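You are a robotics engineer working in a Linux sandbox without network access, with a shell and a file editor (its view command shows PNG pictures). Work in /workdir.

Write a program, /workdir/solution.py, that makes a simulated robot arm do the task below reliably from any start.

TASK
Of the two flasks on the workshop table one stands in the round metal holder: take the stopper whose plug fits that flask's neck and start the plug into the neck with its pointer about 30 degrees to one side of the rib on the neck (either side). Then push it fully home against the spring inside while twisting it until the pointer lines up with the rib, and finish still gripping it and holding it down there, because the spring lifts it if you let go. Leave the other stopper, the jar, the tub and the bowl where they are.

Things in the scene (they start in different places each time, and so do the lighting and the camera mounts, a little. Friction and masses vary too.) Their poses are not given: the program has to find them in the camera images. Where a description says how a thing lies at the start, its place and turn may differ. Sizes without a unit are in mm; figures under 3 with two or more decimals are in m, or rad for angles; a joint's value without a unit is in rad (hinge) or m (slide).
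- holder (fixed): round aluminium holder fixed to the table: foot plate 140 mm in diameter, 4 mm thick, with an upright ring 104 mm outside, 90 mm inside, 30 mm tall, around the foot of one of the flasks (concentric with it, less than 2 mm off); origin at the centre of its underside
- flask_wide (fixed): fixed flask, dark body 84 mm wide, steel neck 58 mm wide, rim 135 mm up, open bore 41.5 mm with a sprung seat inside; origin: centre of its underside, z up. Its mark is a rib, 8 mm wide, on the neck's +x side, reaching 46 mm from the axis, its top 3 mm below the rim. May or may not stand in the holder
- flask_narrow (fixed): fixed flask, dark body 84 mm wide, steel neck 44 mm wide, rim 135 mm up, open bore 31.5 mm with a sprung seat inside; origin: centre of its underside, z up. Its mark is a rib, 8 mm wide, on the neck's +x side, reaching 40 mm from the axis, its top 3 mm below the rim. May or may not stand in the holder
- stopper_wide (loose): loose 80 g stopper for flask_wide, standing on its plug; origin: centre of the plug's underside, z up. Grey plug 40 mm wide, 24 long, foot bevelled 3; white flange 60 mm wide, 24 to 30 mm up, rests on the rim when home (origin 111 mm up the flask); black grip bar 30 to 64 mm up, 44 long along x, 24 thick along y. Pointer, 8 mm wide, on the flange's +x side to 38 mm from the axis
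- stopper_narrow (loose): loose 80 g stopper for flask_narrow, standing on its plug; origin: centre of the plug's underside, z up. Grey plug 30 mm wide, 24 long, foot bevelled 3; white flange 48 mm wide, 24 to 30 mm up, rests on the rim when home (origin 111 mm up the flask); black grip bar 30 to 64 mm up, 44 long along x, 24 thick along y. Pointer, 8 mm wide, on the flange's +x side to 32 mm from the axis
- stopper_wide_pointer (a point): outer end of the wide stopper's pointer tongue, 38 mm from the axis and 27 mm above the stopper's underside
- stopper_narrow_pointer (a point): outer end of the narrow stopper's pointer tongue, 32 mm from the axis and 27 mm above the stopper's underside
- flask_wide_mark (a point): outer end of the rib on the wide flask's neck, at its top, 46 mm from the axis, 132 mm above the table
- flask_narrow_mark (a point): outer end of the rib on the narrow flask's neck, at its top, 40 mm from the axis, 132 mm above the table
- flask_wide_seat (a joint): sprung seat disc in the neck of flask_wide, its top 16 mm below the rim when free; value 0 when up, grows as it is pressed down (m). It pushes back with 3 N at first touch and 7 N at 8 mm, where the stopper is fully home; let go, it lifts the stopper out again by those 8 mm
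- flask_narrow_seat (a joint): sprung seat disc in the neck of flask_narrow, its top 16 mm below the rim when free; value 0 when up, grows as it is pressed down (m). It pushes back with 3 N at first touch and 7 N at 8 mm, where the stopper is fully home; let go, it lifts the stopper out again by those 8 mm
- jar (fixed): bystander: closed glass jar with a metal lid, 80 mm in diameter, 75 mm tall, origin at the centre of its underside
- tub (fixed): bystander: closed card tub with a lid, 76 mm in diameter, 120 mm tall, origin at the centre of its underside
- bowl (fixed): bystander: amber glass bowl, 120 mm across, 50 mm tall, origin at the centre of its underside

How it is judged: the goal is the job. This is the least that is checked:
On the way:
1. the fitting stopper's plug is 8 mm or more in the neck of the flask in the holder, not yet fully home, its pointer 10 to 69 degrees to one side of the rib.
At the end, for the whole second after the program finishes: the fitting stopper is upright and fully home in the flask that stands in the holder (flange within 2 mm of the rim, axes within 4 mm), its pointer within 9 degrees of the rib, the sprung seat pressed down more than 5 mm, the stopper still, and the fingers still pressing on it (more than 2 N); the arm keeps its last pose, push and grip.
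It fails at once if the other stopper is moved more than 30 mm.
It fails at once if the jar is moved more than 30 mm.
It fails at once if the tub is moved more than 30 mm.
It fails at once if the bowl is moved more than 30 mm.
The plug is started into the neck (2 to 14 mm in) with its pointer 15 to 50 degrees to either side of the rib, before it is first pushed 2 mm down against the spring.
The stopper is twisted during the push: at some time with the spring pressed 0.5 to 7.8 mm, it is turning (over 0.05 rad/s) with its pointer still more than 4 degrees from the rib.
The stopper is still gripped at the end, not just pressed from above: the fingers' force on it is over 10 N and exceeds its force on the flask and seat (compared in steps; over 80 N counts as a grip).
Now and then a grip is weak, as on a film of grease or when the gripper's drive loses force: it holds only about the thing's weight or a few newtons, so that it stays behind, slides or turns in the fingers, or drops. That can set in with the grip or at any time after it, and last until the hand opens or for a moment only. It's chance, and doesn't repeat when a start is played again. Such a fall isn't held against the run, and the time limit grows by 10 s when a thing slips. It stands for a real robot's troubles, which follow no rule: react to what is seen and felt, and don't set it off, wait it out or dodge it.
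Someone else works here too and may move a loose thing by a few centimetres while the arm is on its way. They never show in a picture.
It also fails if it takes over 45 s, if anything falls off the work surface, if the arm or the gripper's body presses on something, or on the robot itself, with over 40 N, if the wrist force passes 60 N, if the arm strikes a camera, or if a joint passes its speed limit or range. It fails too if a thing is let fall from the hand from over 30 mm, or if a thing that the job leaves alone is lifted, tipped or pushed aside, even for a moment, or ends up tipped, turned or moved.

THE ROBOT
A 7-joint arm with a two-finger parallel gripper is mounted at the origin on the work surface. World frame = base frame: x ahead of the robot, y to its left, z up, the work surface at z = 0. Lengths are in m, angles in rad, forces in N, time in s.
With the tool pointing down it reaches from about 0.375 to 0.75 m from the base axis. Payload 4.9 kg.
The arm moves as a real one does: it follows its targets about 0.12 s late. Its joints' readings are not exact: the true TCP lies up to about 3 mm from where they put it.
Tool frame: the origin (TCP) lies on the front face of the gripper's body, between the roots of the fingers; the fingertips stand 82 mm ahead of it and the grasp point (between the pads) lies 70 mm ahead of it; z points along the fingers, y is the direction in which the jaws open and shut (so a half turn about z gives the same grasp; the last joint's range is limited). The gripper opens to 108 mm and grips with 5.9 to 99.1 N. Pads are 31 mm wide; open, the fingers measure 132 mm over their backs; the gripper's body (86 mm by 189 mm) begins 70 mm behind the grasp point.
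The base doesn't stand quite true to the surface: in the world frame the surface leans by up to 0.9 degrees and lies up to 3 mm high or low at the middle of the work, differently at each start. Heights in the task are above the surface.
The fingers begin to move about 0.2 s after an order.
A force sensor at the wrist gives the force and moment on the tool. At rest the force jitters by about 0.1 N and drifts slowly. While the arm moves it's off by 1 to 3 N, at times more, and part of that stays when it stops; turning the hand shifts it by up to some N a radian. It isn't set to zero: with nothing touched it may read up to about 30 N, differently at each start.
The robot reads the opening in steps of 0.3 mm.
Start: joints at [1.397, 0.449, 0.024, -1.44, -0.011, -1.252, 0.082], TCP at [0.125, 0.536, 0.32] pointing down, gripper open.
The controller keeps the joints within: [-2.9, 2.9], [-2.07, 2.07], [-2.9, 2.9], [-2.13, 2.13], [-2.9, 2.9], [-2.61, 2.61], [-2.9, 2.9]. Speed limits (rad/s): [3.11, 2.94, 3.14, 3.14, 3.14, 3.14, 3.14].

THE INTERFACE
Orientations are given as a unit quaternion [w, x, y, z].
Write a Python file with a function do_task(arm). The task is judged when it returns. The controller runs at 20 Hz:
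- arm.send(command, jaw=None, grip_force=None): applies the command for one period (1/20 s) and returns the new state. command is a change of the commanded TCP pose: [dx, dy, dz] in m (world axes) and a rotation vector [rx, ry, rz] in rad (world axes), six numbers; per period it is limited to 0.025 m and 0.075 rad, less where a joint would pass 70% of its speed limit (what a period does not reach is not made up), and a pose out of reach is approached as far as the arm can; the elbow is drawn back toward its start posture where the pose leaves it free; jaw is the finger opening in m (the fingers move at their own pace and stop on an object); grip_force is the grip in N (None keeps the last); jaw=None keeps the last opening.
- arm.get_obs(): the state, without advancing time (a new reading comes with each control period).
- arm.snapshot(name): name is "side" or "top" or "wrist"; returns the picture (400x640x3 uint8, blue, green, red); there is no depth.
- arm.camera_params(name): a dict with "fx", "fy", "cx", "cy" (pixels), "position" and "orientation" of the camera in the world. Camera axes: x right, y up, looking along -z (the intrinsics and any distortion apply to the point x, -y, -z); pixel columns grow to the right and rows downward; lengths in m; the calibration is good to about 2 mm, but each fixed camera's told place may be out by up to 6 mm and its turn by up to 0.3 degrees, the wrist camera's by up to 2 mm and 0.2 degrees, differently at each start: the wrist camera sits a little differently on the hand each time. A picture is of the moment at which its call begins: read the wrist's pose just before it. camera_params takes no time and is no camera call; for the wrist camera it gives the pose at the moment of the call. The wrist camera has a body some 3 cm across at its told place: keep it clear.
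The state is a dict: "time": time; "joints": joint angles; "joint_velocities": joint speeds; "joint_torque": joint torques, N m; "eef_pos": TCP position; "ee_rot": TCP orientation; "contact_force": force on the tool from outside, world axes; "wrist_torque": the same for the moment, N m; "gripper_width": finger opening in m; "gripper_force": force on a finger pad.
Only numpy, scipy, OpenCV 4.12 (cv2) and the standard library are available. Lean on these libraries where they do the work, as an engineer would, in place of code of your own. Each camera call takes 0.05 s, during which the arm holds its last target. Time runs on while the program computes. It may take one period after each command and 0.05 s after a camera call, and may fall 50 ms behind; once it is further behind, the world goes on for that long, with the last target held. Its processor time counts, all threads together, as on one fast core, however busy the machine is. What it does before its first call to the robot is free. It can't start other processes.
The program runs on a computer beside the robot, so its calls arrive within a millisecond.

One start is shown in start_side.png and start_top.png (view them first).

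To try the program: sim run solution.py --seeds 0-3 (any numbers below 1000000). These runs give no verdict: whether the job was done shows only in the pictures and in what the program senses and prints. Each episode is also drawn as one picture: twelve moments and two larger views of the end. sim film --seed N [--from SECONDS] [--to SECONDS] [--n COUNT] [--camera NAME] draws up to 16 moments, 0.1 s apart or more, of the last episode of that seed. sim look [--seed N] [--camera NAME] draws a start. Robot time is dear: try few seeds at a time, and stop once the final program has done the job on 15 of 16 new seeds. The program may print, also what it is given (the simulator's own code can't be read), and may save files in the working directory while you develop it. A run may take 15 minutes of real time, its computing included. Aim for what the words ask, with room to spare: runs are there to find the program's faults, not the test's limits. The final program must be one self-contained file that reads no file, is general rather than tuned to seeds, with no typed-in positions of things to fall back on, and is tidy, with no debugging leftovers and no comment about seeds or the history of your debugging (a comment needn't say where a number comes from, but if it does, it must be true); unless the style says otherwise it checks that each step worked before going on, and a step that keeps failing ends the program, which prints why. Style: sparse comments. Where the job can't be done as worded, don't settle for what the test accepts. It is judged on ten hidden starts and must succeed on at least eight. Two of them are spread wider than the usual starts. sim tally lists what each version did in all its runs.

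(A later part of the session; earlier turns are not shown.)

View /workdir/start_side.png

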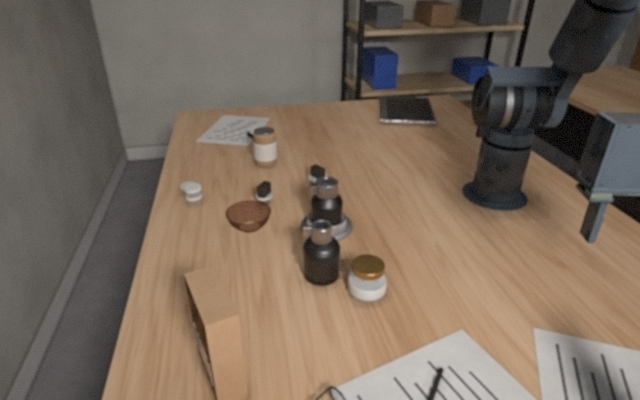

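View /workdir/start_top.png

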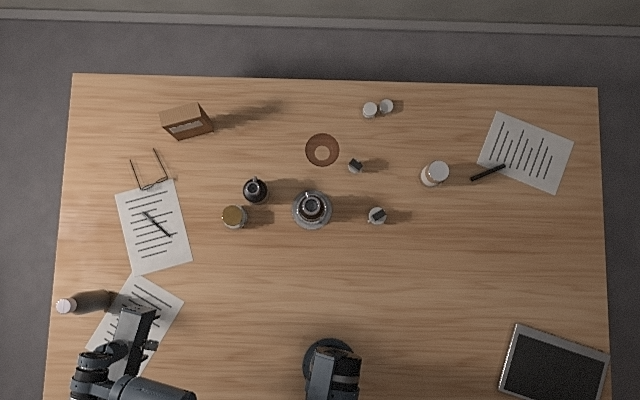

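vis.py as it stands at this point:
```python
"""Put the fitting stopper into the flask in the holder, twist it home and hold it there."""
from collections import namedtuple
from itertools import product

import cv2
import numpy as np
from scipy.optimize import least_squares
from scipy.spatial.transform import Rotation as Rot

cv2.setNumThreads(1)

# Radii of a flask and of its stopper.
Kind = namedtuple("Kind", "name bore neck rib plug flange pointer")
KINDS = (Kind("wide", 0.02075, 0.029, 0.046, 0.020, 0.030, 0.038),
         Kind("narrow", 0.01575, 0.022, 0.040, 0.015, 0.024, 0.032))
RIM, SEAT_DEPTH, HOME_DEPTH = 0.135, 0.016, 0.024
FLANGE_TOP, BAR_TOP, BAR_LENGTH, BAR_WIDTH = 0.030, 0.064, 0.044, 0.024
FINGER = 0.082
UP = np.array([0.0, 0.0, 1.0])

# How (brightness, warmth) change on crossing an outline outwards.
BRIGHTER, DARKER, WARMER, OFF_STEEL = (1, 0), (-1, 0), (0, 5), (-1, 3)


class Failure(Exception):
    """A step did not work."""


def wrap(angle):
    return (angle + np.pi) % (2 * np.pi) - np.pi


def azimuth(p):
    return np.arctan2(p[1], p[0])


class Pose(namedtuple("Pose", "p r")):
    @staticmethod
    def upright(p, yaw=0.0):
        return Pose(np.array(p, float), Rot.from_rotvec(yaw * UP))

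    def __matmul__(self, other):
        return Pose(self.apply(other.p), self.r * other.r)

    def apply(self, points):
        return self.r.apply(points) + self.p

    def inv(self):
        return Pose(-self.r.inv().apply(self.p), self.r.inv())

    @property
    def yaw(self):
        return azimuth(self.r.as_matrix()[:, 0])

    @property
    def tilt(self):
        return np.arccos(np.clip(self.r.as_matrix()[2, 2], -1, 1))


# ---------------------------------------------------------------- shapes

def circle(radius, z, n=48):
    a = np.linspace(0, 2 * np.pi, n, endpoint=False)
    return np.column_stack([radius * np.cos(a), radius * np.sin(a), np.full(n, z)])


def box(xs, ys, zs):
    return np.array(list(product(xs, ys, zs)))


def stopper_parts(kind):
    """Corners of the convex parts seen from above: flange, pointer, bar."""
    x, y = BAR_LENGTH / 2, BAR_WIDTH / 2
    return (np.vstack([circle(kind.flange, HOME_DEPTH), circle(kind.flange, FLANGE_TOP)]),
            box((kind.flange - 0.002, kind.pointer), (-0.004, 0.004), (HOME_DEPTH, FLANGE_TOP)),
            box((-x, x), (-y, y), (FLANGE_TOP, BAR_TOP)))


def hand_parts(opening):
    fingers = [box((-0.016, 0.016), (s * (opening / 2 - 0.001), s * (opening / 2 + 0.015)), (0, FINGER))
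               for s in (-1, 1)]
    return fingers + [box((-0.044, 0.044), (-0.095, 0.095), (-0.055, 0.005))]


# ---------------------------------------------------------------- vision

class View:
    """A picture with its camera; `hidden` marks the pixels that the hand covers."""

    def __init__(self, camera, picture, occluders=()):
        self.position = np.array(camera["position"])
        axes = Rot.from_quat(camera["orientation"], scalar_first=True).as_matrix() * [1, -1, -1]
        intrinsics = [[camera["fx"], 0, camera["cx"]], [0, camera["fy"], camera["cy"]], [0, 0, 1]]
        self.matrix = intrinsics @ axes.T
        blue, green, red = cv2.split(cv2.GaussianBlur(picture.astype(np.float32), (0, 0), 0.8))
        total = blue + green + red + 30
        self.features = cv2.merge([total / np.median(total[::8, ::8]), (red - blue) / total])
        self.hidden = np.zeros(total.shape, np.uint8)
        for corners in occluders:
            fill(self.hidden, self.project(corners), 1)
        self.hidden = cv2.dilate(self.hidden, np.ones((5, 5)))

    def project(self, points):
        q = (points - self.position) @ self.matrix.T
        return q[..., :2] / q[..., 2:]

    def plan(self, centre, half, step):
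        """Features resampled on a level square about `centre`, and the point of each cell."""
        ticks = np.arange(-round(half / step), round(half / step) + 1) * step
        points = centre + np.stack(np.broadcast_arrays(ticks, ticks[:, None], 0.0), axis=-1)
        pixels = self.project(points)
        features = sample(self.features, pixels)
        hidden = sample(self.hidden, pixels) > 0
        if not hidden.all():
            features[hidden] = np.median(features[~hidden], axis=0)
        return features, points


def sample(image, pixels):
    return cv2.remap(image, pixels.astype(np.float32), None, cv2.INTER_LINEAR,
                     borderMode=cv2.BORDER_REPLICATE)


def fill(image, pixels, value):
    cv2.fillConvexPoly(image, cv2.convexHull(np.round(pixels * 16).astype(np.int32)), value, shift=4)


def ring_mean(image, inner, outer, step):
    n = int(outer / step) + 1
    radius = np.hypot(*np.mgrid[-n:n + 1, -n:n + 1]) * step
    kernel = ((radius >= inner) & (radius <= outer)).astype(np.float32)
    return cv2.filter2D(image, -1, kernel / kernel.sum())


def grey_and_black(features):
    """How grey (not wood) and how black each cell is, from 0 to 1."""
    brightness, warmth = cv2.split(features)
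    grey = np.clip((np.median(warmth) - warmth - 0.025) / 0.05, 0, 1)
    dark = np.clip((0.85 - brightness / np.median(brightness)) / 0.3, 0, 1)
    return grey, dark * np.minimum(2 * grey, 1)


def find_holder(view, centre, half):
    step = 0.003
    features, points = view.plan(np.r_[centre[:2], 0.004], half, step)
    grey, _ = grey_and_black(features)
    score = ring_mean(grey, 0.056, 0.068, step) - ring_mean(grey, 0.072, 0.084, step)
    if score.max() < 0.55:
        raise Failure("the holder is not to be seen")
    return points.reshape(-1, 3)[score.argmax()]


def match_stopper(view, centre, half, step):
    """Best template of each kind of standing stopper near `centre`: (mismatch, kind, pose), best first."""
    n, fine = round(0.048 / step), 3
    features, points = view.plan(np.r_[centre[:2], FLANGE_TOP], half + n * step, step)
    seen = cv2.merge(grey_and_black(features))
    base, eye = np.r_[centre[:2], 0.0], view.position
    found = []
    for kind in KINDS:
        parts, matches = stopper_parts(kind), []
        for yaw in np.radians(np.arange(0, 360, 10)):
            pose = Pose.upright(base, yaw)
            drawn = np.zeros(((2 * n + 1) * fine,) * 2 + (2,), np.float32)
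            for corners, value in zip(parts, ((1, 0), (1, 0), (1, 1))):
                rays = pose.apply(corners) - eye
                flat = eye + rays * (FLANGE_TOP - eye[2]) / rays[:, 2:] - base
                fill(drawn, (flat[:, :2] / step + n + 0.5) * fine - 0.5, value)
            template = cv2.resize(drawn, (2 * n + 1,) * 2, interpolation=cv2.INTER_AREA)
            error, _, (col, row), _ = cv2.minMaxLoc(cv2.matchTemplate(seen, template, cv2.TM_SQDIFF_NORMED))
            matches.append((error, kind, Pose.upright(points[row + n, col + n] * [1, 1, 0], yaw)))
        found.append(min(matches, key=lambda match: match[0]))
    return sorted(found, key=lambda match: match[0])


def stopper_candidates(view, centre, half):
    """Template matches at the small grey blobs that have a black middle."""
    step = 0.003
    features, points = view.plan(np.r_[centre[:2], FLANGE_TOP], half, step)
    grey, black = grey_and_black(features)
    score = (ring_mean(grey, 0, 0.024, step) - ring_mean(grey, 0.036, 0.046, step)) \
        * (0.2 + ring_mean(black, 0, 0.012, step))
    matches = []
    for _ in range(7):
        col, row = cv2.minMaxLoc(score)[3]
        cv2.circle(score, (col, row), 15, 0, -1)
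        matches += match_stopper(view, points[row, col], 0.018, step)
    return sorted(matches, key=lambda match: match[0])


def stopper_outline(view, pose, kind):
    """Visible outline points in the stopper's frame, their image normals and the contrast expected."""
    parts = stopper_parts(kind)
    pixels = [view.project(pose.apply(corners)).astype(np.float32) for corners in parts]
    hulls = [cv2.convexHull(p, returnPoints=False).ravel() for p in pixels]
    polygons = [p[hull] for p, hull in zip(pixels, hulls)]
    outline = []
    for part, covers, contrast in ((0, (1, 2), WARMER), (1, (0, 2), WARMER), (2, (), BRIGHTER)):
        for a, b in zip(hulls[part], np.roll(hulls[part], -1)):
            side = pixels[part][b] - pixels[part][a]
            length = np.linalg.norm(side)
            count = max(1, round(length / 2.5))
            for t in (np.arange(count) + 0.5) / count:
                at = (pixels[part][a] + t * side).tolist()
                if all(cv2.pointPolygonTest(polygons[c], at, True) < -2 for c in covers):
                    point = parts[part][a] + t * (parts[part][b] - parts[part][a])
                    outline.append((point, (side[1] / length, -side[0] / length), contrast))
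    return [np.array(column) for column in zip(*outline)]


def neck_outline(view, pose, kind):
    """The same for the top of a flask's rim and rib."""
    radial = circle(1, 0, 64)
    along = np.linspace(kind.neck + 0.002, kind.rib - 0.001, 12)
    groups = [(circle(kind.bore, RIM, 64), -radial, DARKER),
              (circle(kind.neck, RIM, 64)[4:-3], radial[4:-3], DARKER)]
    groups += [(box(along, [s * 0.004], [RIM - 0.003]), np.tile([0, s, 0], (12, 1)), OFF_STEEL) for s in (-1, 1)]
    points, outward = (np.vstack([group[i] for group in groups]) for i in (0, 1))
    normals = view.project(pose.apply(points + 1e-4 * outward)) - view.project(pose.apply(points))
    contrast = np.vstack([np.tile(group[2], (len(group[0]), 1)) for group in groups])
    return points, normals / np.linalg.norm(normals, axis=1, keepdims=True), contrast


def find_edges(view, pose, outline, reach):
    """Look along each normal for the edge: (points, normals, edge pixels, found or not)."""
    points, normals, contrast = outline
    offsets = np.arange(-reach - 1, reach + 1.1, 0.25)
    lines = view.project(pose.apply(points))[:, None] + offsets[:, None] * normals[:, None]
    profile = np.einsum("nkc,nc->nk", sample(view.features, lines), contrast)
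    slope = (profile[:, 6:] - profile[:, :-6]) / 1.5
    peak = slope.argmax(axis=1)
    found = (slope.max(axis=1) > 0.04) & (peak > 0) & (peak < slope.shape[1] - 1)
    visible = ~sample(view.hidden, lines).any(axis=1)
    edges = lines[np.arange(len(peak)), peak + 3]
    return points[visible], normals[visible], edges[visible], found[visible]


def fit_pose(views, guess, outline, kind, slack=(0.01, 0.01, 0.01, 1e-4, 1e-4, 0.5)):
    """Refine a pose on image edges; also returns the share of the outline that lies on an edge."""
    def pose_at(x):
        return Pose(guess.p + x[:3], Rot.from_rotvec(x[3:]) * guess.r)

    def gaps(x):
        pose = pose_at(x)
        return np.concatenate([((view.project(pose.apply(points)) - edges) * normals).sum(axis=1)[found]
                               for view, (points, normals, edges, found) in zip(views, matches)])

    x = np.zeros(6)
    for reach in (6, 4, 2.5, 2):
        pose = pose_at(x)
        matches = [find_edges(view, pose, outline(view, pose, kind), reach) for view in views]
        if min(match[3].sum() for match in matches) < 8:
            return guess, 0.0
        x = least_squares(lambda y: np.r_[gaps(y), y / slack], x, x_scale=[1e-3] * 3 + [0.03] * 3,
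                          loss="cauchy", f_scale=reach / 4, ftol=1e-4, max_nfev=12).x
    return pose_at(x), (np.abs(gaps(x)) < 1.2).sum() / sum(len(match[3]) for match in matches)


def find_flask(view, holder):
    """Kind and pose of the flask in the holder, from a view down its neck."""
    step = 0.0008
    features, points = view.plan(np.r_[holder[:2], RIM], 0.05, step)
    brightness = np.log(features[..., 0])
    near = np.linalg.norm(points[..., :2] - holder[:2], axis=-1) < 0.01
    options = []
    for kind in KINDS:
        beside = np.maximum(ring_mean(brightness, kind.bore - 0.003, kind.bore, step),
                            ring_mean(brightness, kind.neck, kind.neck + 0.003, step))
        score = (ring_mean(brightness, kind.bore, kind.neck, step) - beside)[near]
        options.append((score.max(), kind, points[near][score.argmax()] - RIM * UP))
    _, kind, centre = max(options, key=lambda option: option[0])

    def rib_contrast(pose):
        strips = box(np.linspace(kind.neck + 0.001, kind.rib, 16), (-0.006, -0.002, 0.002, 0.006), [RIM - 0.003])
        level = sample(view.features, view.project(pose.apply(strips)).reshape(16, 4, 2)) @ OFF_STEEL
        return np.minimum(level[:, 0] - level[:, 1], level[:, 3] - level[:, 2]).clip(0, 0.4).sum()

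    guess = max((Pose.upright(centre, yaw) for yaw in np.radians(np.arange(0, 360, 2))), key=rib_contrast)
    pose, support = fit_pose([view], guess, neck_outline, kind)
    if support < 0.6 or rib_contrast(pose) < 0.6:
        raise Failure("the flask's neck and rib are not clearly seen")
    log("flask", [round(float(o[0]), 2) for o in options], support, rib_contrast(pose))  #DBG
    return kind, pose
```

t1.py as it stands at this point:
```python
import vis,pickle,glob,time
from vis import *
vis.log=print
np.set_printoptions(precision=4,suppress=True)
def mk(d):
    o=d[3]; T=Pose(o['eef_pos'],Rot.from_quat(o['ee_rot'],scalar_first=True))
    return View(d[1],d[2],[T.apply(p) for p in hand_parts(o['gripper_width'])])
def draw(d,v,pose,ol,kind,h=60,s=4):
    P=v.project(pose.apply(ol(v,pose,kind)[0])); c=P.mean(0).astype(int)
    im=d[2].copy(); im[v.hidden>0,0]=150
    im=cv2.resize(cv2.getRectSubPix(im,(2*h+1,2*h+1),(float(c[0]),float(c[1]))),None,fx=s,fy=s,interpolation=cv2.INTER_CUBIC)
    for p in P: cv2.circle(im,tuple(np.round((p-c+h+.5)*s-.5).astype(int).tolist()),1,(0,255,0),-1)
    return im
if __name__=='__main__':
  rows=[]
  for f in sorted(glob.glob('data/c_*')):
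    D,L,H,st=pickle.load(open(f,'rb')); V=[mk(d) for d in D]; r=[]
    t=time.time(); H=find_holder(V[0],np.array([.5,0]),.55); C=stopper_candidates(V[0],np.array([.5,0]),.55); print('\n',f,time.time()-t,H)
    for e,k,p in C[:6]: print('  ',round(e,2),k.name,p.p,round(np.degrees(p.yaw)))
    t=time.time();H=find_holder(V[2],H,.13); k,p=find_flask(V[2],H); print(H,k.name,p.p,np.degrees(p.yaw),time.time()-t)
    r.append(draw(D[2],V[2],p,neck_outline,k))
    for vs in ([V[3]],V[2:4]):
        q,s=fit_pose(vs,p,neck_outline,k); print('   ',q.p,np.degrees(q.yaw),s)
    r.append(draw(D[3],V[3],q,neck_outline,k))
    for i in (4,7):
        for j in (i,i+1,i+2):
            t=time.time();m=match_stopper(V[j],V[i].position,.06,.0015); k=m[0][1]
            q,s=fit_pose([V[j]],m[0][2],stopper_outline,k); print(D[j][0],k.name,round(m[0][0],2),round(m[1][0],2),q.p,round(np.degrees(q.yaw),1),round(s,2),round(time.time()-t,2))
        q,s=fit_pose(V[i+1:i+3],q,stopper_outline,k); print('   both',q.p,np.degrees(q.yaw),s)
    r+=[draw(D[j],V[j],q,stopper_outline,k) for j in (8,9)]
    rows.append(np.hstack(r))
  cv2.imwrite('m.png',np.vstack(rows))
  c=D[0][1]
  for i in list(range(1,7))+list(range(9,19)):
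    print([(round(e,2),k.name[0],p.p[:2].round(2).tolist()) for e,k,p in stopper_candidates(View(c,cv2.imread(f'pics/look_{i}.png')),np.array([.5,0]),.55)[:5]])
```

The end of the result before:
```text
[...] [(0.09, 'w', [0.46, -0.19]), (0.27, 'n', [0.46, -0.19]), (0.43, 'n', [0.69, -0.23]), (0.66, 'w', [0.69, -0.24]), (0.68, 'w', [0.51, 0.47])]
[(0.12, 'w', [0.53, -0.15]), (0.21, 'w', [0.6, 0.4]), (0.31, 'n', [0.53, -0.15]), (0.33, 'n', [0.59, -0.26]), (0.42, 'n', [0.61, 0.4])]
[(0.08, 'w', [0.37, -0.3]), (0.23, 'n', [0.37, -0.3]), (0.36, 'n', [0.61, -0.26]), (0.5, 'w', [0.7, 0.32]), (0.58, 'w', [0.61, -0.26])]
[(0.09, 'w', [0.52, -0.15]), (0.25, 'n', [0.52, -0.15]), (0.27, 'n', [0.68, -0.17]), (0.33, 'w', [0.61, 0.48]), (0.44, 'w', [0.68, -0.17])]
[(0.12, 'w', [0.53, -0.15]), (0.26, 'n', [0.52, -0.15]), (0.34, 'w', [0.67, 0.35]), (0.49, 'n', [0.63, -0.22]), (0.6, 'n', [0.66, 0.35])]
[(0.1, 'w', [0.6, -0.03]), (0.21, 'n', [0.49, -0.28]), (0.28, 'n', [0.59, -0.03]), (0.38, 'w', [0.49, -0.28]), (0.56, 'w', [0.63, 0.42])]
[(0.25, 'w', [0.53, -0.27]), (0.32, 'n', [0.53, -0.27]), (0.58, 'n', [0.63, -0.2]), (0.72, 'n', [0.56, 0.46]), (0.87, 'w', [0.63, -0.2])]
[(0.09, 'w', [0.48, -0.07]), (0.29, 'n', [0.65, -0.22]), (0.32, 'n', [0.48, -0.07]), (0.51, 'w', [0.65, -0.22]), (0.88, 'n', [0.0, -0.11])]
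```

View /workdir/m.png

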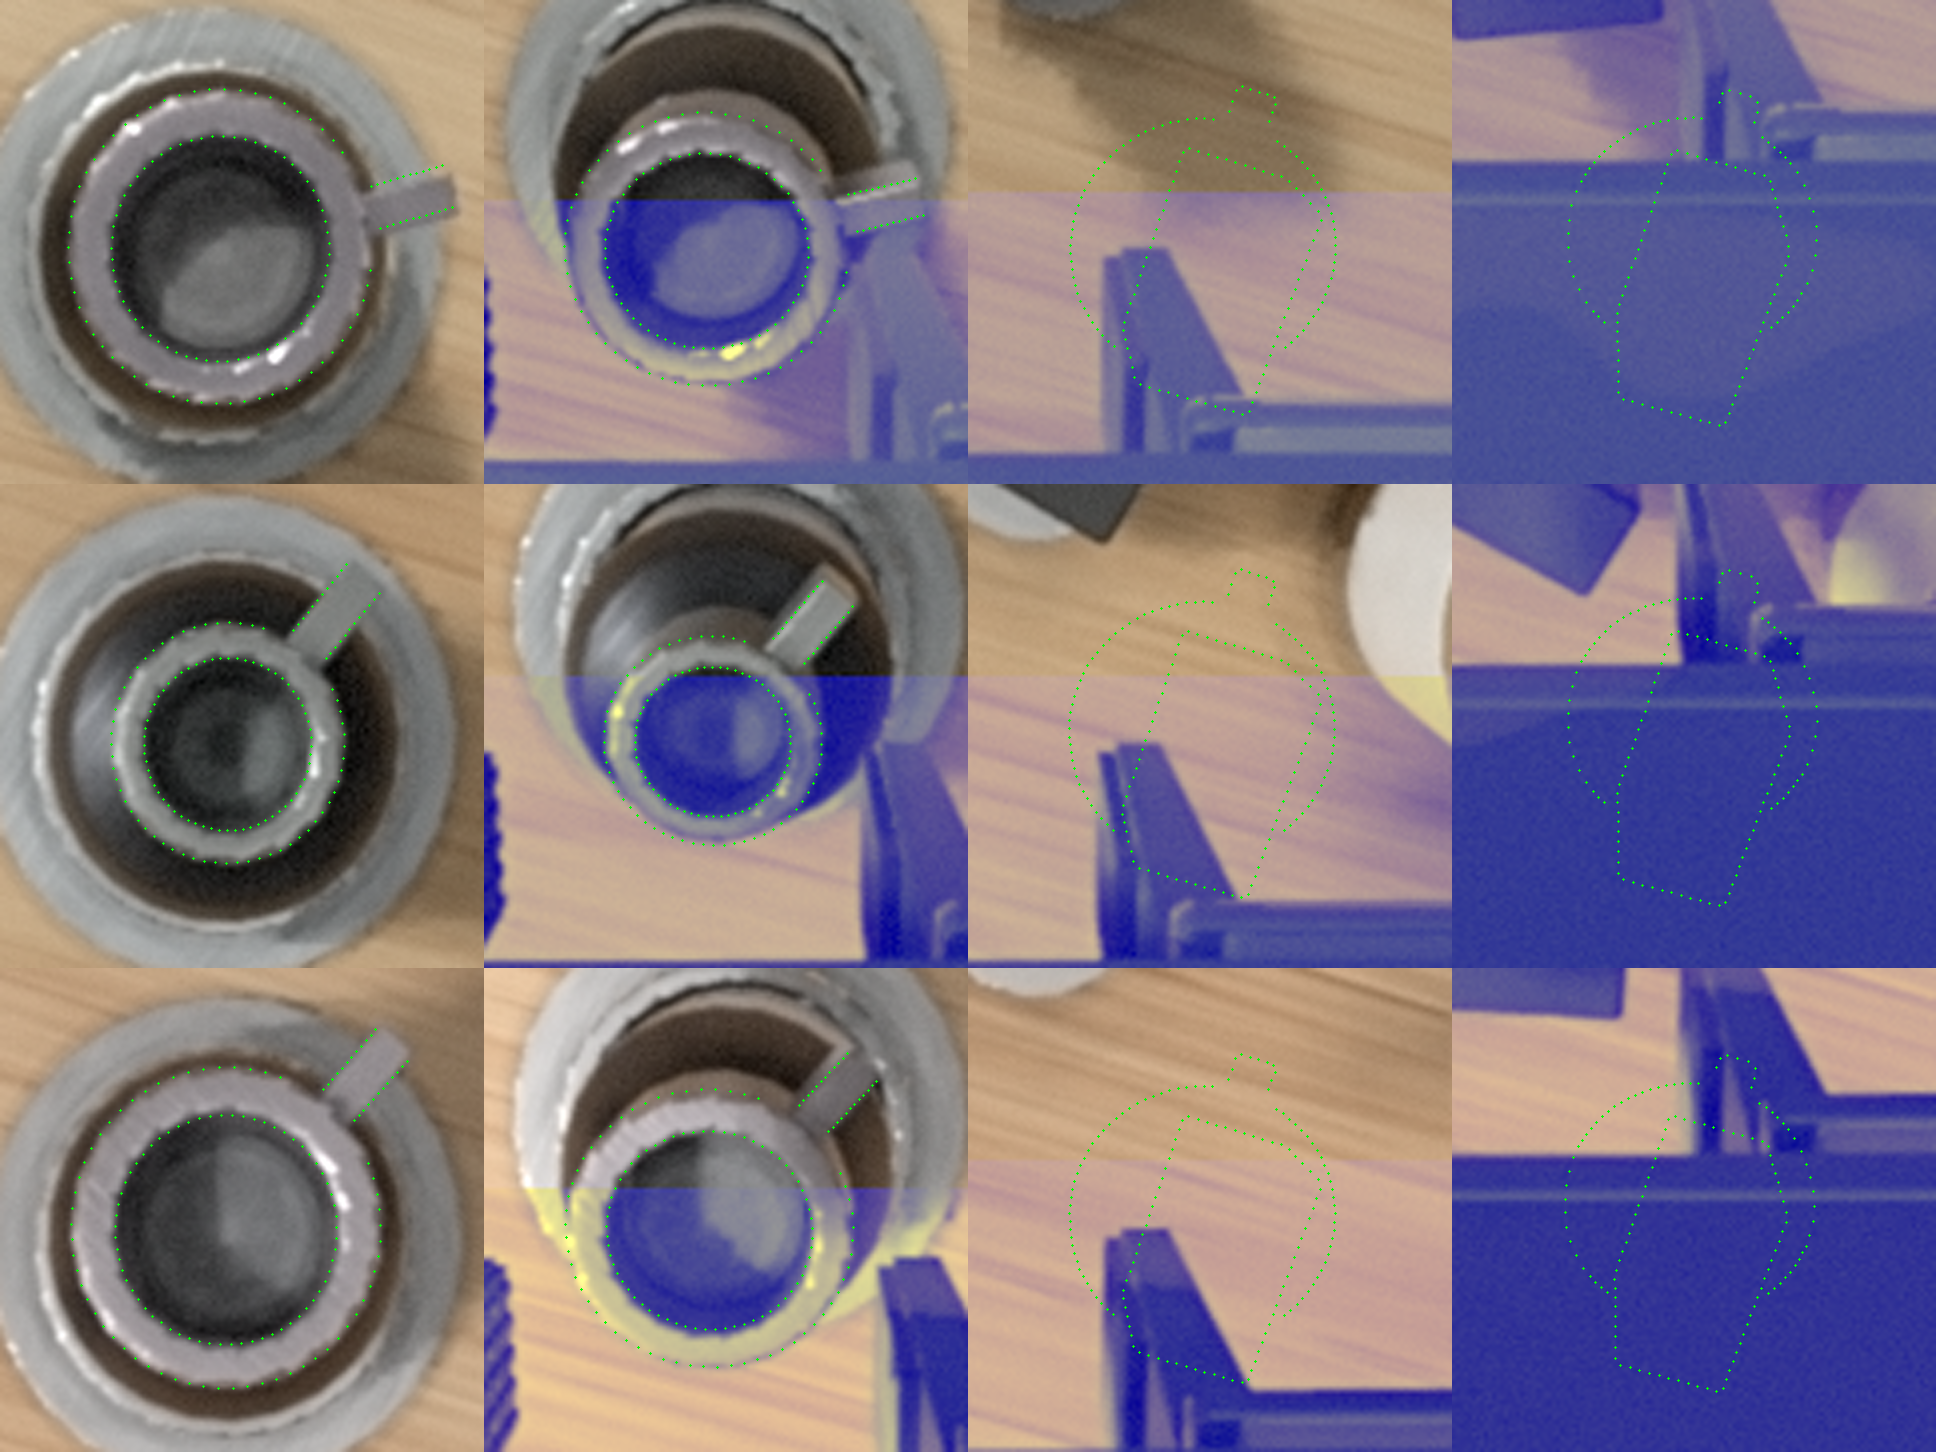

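```bash
cd /workdir; python3 - <<'E'
s=open('vis.py').read()
def rep(a,b):
    global s
    assert s.count(a)==1,a
    s=s.replace(a,b)
rep("box((-0.044, 0.044), (-0.095, 0.095), (-0.055, 0.005))","box((-0.1, 0.019), (-0.14, 0.14), (0, 0.005))")
rep("def hand_parts(opening):\n",'def hand_parts(opening):\n    """Boxes in the tool frame that cover the hand as the wrist camera sees it."""\n')
rep("""    dark = np.clip((0.85 - brightness / np.median(brightness)) / 0.3, 0, 1)
    return grey, dark * np.minimum(2 * grey, 1)
""","""    brightness /= np.median(brightness)
    dim = np.clip((0.85 - brightness) / 0.3, 0, 1) * np.minimum(2 * grey, 1)
    darker_than_shade = np.clip((0.52 - brightness) / 0.12, 0, 1)
    return np.maximum(grey, darker_than_shade), np.maximum(dim, darker_than_shade)
""")
rep("""    groups = [(circle(kind.bore, RIM, 64), -radial, DARKER),
              (circle(kind.neck, RIM, 64)[4:-3], radial[4:-3], DARKER)]
    groups += [(box(along, [s * 0.004], [RIM - 0.003]), np.tile([0, s, 0], (12, 1)), OFF_STEEL) for s in (-1, 1)]
    points, outward = (np.vstack([group[i] for group in groups]) for i in (0, 1))
""","""    groups = [(circle(kind.bore, RIM, 64), -radial, DARKER),
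              (circle(kind.neck, RIM, 64)[4:-3], radial[4:-3], DARKER)]
    for side, step in zip((-1, 1), rib_steps(view, pose, kind)):
        contrast = step / (np.linalg.norm(step, axis=1, keepdims=True) + 0.02) * FEATURE_SCALE
        groups.append((rib_points(kind, [side * 0.004]), (0, side, 0), contrast))
    points, outward, contrast = (np.vstack([np.ones((len(g[0]), 1)) * g[i] for g in groups]) for i in range(3))
""")
rep("    along = np.linspace(kind.neck + 0.002, kind.rib - 0.001, 12)\n","")
rep("    contrast = np.vstack([np.tile(group[2], (len(group[0]), 1)) for group in groups])\n","")
rep("def neck_outline(",'''def rib_points(kind, across):
    return box(np.linspace(kind.neck + 0.0015, kind.rib - 0.001, 16), across, [RIM - 0.003])


def rib_steps(view, pose, kind):
    """Change of the features from the rib's top to either side of it, along its length."""
    pixels = view.project(pose.apply(rib_points(kind, (-0.006, -0.002, 0.002, 0.006))))
    level = sample(view.features, pixels.reshape(-1, 4, 2)) * FEATURE_SCALE
    return level[:, 0] - level[:, 1], level[:, 3] - level[:, 2]


def neck_outline(''')
rep('"""The same for the top of a flask\'s rim and rib."""','"""As stopper_outline, for the top of a flask\'s rim and rib."""')
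a=s.index("        strips = box("); b=s.index("    guess = max((Pose")
s=s[:a]+"""        left, right = rib_steps(view, pose, kind)
        return np.sqrt((left * right).sum(axis=1).clip(0, 0.25)).mean()

"""+s[b:]
rep("rib_contrast(pose) < 0.6","rib_contrast(pose) < 0.06")
rep("support, rib_contrast(pose))  #DBG","round(support,2), round(rib_contrast(pose),2), round(max(rib_contrast(Pose.upright(pose.p,pose.yaw+a)) for a in np.arange(.3,6,.05)),2), kind.name, pose.p.round(4), np.degrees(pose.yaw).round(1))  #DBG")
rep("BRIGHTER, DARKER, WARMER, OFF_STEEL = (1, 0), (-1, 0), (0, 5), (-1, 3)","BRIGHTER, DARKER, WARMER = (1, 0), (-1, 0), (0, 5)\nFEATURE_SCALE = (1, 5)")
rep("matches += match_stopper(view, points[row, col], 0.018, step)\n    return sorted(matches, key=lambda match: match[0])","matches.append(match_stopper(view, points[row, col], 0.018, step))\n    return [pair for pair in matches if pair[0][0] < 0.8]")
open('vis.py','w').write(s)
s=open('t1.py').read()
rep("for e,k,p in C[:6]:","for (e,k,p),_ in C[:6]:")
rep("(round(e,2),k.name[0],p.p[:2].round(2).tolist()) for e,k,p in","(round(e,2),round(o[0],2),k.name[0],p.p[:2].round(2).tolist()) for (e,k,p),o in")
open('t1.py','w').write(s)
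E
python3 t1.py
```

View /workdir/m.png

```text

 data/c_549165.pkl 0.3685879707336426 [0.554 0.168 0.004]
   0.09 wide [ 0.524 -0.03   0.   ] -150
   0.21 narrow [ 0.548 -0.126  0.   ] 110
   0.72 wide [0.566 0.357 0.   ] 70
   0.71 wide [ 0.002 -0.066  0.   ] 80
flask [0.55, 0.16] 0.98 0.24 0.08 wide [ 0.5556  0.1628 -0.0007] -59.9
[0.557 0.165 0.004] wide [ 0.5556  0.1628 -0.0007] -59.896453576527186 0.04368281364440918
    [ 0.5549  0.162  -0.0051] -59.425123855264964 0.6802721088435374
    [ 0.5556  0.1627 -0.0012] -59.68029034455417 0.8
hi wide 0.06 0.25 [ 0.5286 -0.0339  0.0009] -151.8 0.94 0.16
lo wide 0.07 0.23 [ 0.5288 -0.0333 -0.0008] -151.5 0.91 0.17
over wide 0.13 0.24 [ 0.5289 -0.033  -0.0014] -156.3 0.78 0.16
   both [ 0.5289 -0.0333 -0.0015] -151.57723555176236 0.8629283489096573
hi narrow 0.09 0.32 [ 0.5526 -0.1303 -0.0092] 113.0 0.98 0.16
lo narrow 0.12 0.32 [ 0.5528 -0.1299 -0.0085] 113.0 0.88 0.16
over narrow 0.21 0.38 [ 0.5514 -0.1297 -0.0085] 112.8 0.88 0.16
   both [ 0.5527 -0.1297 -0.0052] 112.78040693421619 0.9035532994923858

 data/c_552069.pkl 0.3511953353881836 [0.557 0.069 0.004]
   0.08 wide [ 0.47  -0.075  0.   ] 110
   0.22 narrow [ 0.614 -0.228  0.   ] 70
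   0.7 wide [0.716 0.276 0.   ] 160
   0.71 wide [0.701 0.27  0.   ] -130
   0.76 wide [0.572 0.042 0.   ] 10
flask [0.12, 0.79] 0.93 0.28 0.09 narrow [0.5564 0.0677 0.0017] -22.8
[0.557 0.069 0.004] narrow [0.5564 0.0677 0.0017] -22.821352275292938 0.03863811492919922
    [0.556  0.0678 0.003 ] -23.405958588336258 0.6928104575163399
    [0.5562 0.0678 0.0034] -23.017145336131758 0.803921568627451
hi wide 0.05 0.27 [ 0.4694 -0.0738  0.001 ] 110.9 0.96 0.16
lo wide 0.07 0.25 [ 0.4698 -0.073   0.0009] 110.5 0.86 0.17
over wide 0.11 0.23 [ 0.4687 -0.0738 -0.004 ] 111.8 0.87 0.17
   both [ 0.4698 -0.0731 -0.0001] 111.69337986658829 0.865814696485623
hi narrow 0.06 0.26 [ 0.6149 -0.229  -0.0048] 76.6 0.96 0.15
lo narrow 0.06 0.25 [ 0.6151 -0.2286 -0.0052] 76.5 0.93 0.14
over narrow 0.11 0.25 [ 0.6133 -0.2288 -0.0064] 77.2 0.78 0.15
   both [ 0.6151 -0.2283 -0.0021] 76.74822156911222 0.7836538461538461

 data/c_591213.pkl 0.3366889953613281 [0.593 0.216 0.004]
   0.22 wide [ 0.587 -0.042  0.   ] 110
   0.62 wide [0.614 0.435 0.   ] 110
   0.44 narrow [ 0.518 -0.183  0.   ] -60
flask [0.62, 0.17] 0.97 0.33 0.07 wide [0.5987 0.2156 0.0022] -25.0
[0.599 0.216 0.004] wide [0.5987 0.2156 0.0022] -24.980517972238268 0.0374903678894043
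    [0.5997 0.2154 0.0076] -25.52916783788126 0.6174496644295302
    [0.5988 0.2155 0.0041] -25.428577163312262 0.8178807947019867
hi wide 0.06 0.27 [ 0.5886 -0.0437  0.0026] 105.3 1.0 0.16
lo wide 0.06 0.25 [ 0.5885 -0.0431  0.0046] 105.4 0.93 0.16
over wide 0.1 0.19 [ 0.587  -0.0439 -0.0019] 106.6 0.72 0.16
   both [ 0.5885 -0.0432  0.0049] 105.63135769643587 0.7795527156549521
hi narrow 0.07 0.26 [ 0.52   -0.1846 -0.0005] 104.0 0.91 0.15
lo narrow 0.07 0.25 [ 0.5202 -0.184   0.    ] 103.9 0.89 0.16
over narrow 0.13 0.29 [ 0.5176 -0.1843 -0.0043] 104.4 0.79 0.15
   both [ 0.52   -0.1839  0.002 ] 104.10134825673383 0.7668161434977578
[(0.14, 0.17, 'w', [0.68, -0.14]), (0.21, 0.4, 'n', [0.45, -0.26]), (0.7, 0.91, 'w', [0.66, 0.29]), (0.71, 0.89, 'w', [0.64, 0.29]), (0.64, 0.66, 'n', [0.01, -0.11])]
[(0.11, 0.28, 'w', [0.39, -0.28]), (0.18, 0.4, 'n', [0.65, -0.08]), (0.69, 0.9, 'w', [0.62, 0.4]), (0.72, 0.94, 'w', [0.62, 0.39])]
[(0.17, 0.23, 'w', [0.73, -0.08]), (0.21, 0.44, 'n', [0.54, -0.08]), (0.68, 0.83, 'w', [0.64, 0.41])]
[(0.12, 0.33, 'w', [0.41, -0.14]), (0.19, 0.39, 'n', [0.59, -0.16]), (0.68, 0.88, 'w', [0.6, 0.3]), (0.78, 0.86, 'w', [0.0, -0.09]), (0.73, 0.95, 'w', [0.6, 0.28])]
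[(0.09, 0.22, 'w', [0.54, -0.04]), (0.2, 0.42, 'n', [0.57, -0.13]), (0.71, 0.87, 'w', [0.57, 0.35]), (0.68, 0.69, 'n', [0.02, -0.09])]
[(0.22, 0.31, 'w', [0.59, -0.04]), (0.62, 0.8, 'w', [0.61, 0.44]), (0.44, 0.71, 'n', [0.52, -0.18])]
[(0.07, 0.24, 'w', [0.47, -0.1]), (0.21, 0.38, 'n', [0.62, -0.26]), (0.7, 0.89, 'w', [0.72, 0.25]), (0.72, 0.94, 'w', [0.71, 0.23])]
[(0.11, 0.22, 'w', [0.41, -0.13]), (0.22, 0.45, 'n', [0.64, -0.14]), (0.68, 0.82, 'w', [0.62, 0.37]), (0.73, 0.78, 'w', [0.01, -0.07])]
[(0.09, 0.27, 'w', [0.46, -0.19]), (0.32, 0.55, 'n', [0.69, -0.23]), (0.77, 0.81, 'w', [0.49, 0.43])]
[(0.12, 0.31, 'w', [0.53, -0.15]), (0.29, 0.46, 'n', [0.59, -0.26]), (0.44, 0.64, 'w', [0.61, 0.41])]
[(0.08, 0.23, 'w', [0.37, -0.3]), (0.21, 0.42, 'n', [0.61, -0.26]), (0.61, 0.81, 'w', [0.7, 0.31]), (0.64, 0.82, 'w', [0.7, 0.3])]
[(0.09, 0.25, 'w', [0.52, -0.15]), (0.22, 0.4, 'n', [0.68, -0.17]), (0.67, 0.88, 'w', [0.61, 0.48]), (0.76, 0.95, 'w', [0.6, 0.46]), (0.71, 0.74, 'w', [0.01, -0.09])]
[(0.12, 0.26, 'w', [0.53, -0.15]), (0.47, 0.73, 'n', [0.63, -0.22]), (0.42, 0.67, 'w', [0.67, 0.35])]
[(0.1, 0.28, 'w', [0.6, -0.03]), (0.19, 0.36, 'n', [0.49, -0.28]), (0.7, 0.78, 'w', [0.62, 0.4]), (0.71, 0.74, 'w', [0.03, -0.08])]
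[(0.25, 0.32, 'w', [0.53, -0.27]), (0.58, 0.87, 'n', [0.63, -0.2]), (0.72, 0.84, 'w', [0.55, 0.44])]
[(0.09, 0.32, 'w', [0.48, -0.07]), (0.23, 0.43, 'n', [0.65, -0.22]), (0.66, 0.71, 'w', [0.0, -0.12])]
```

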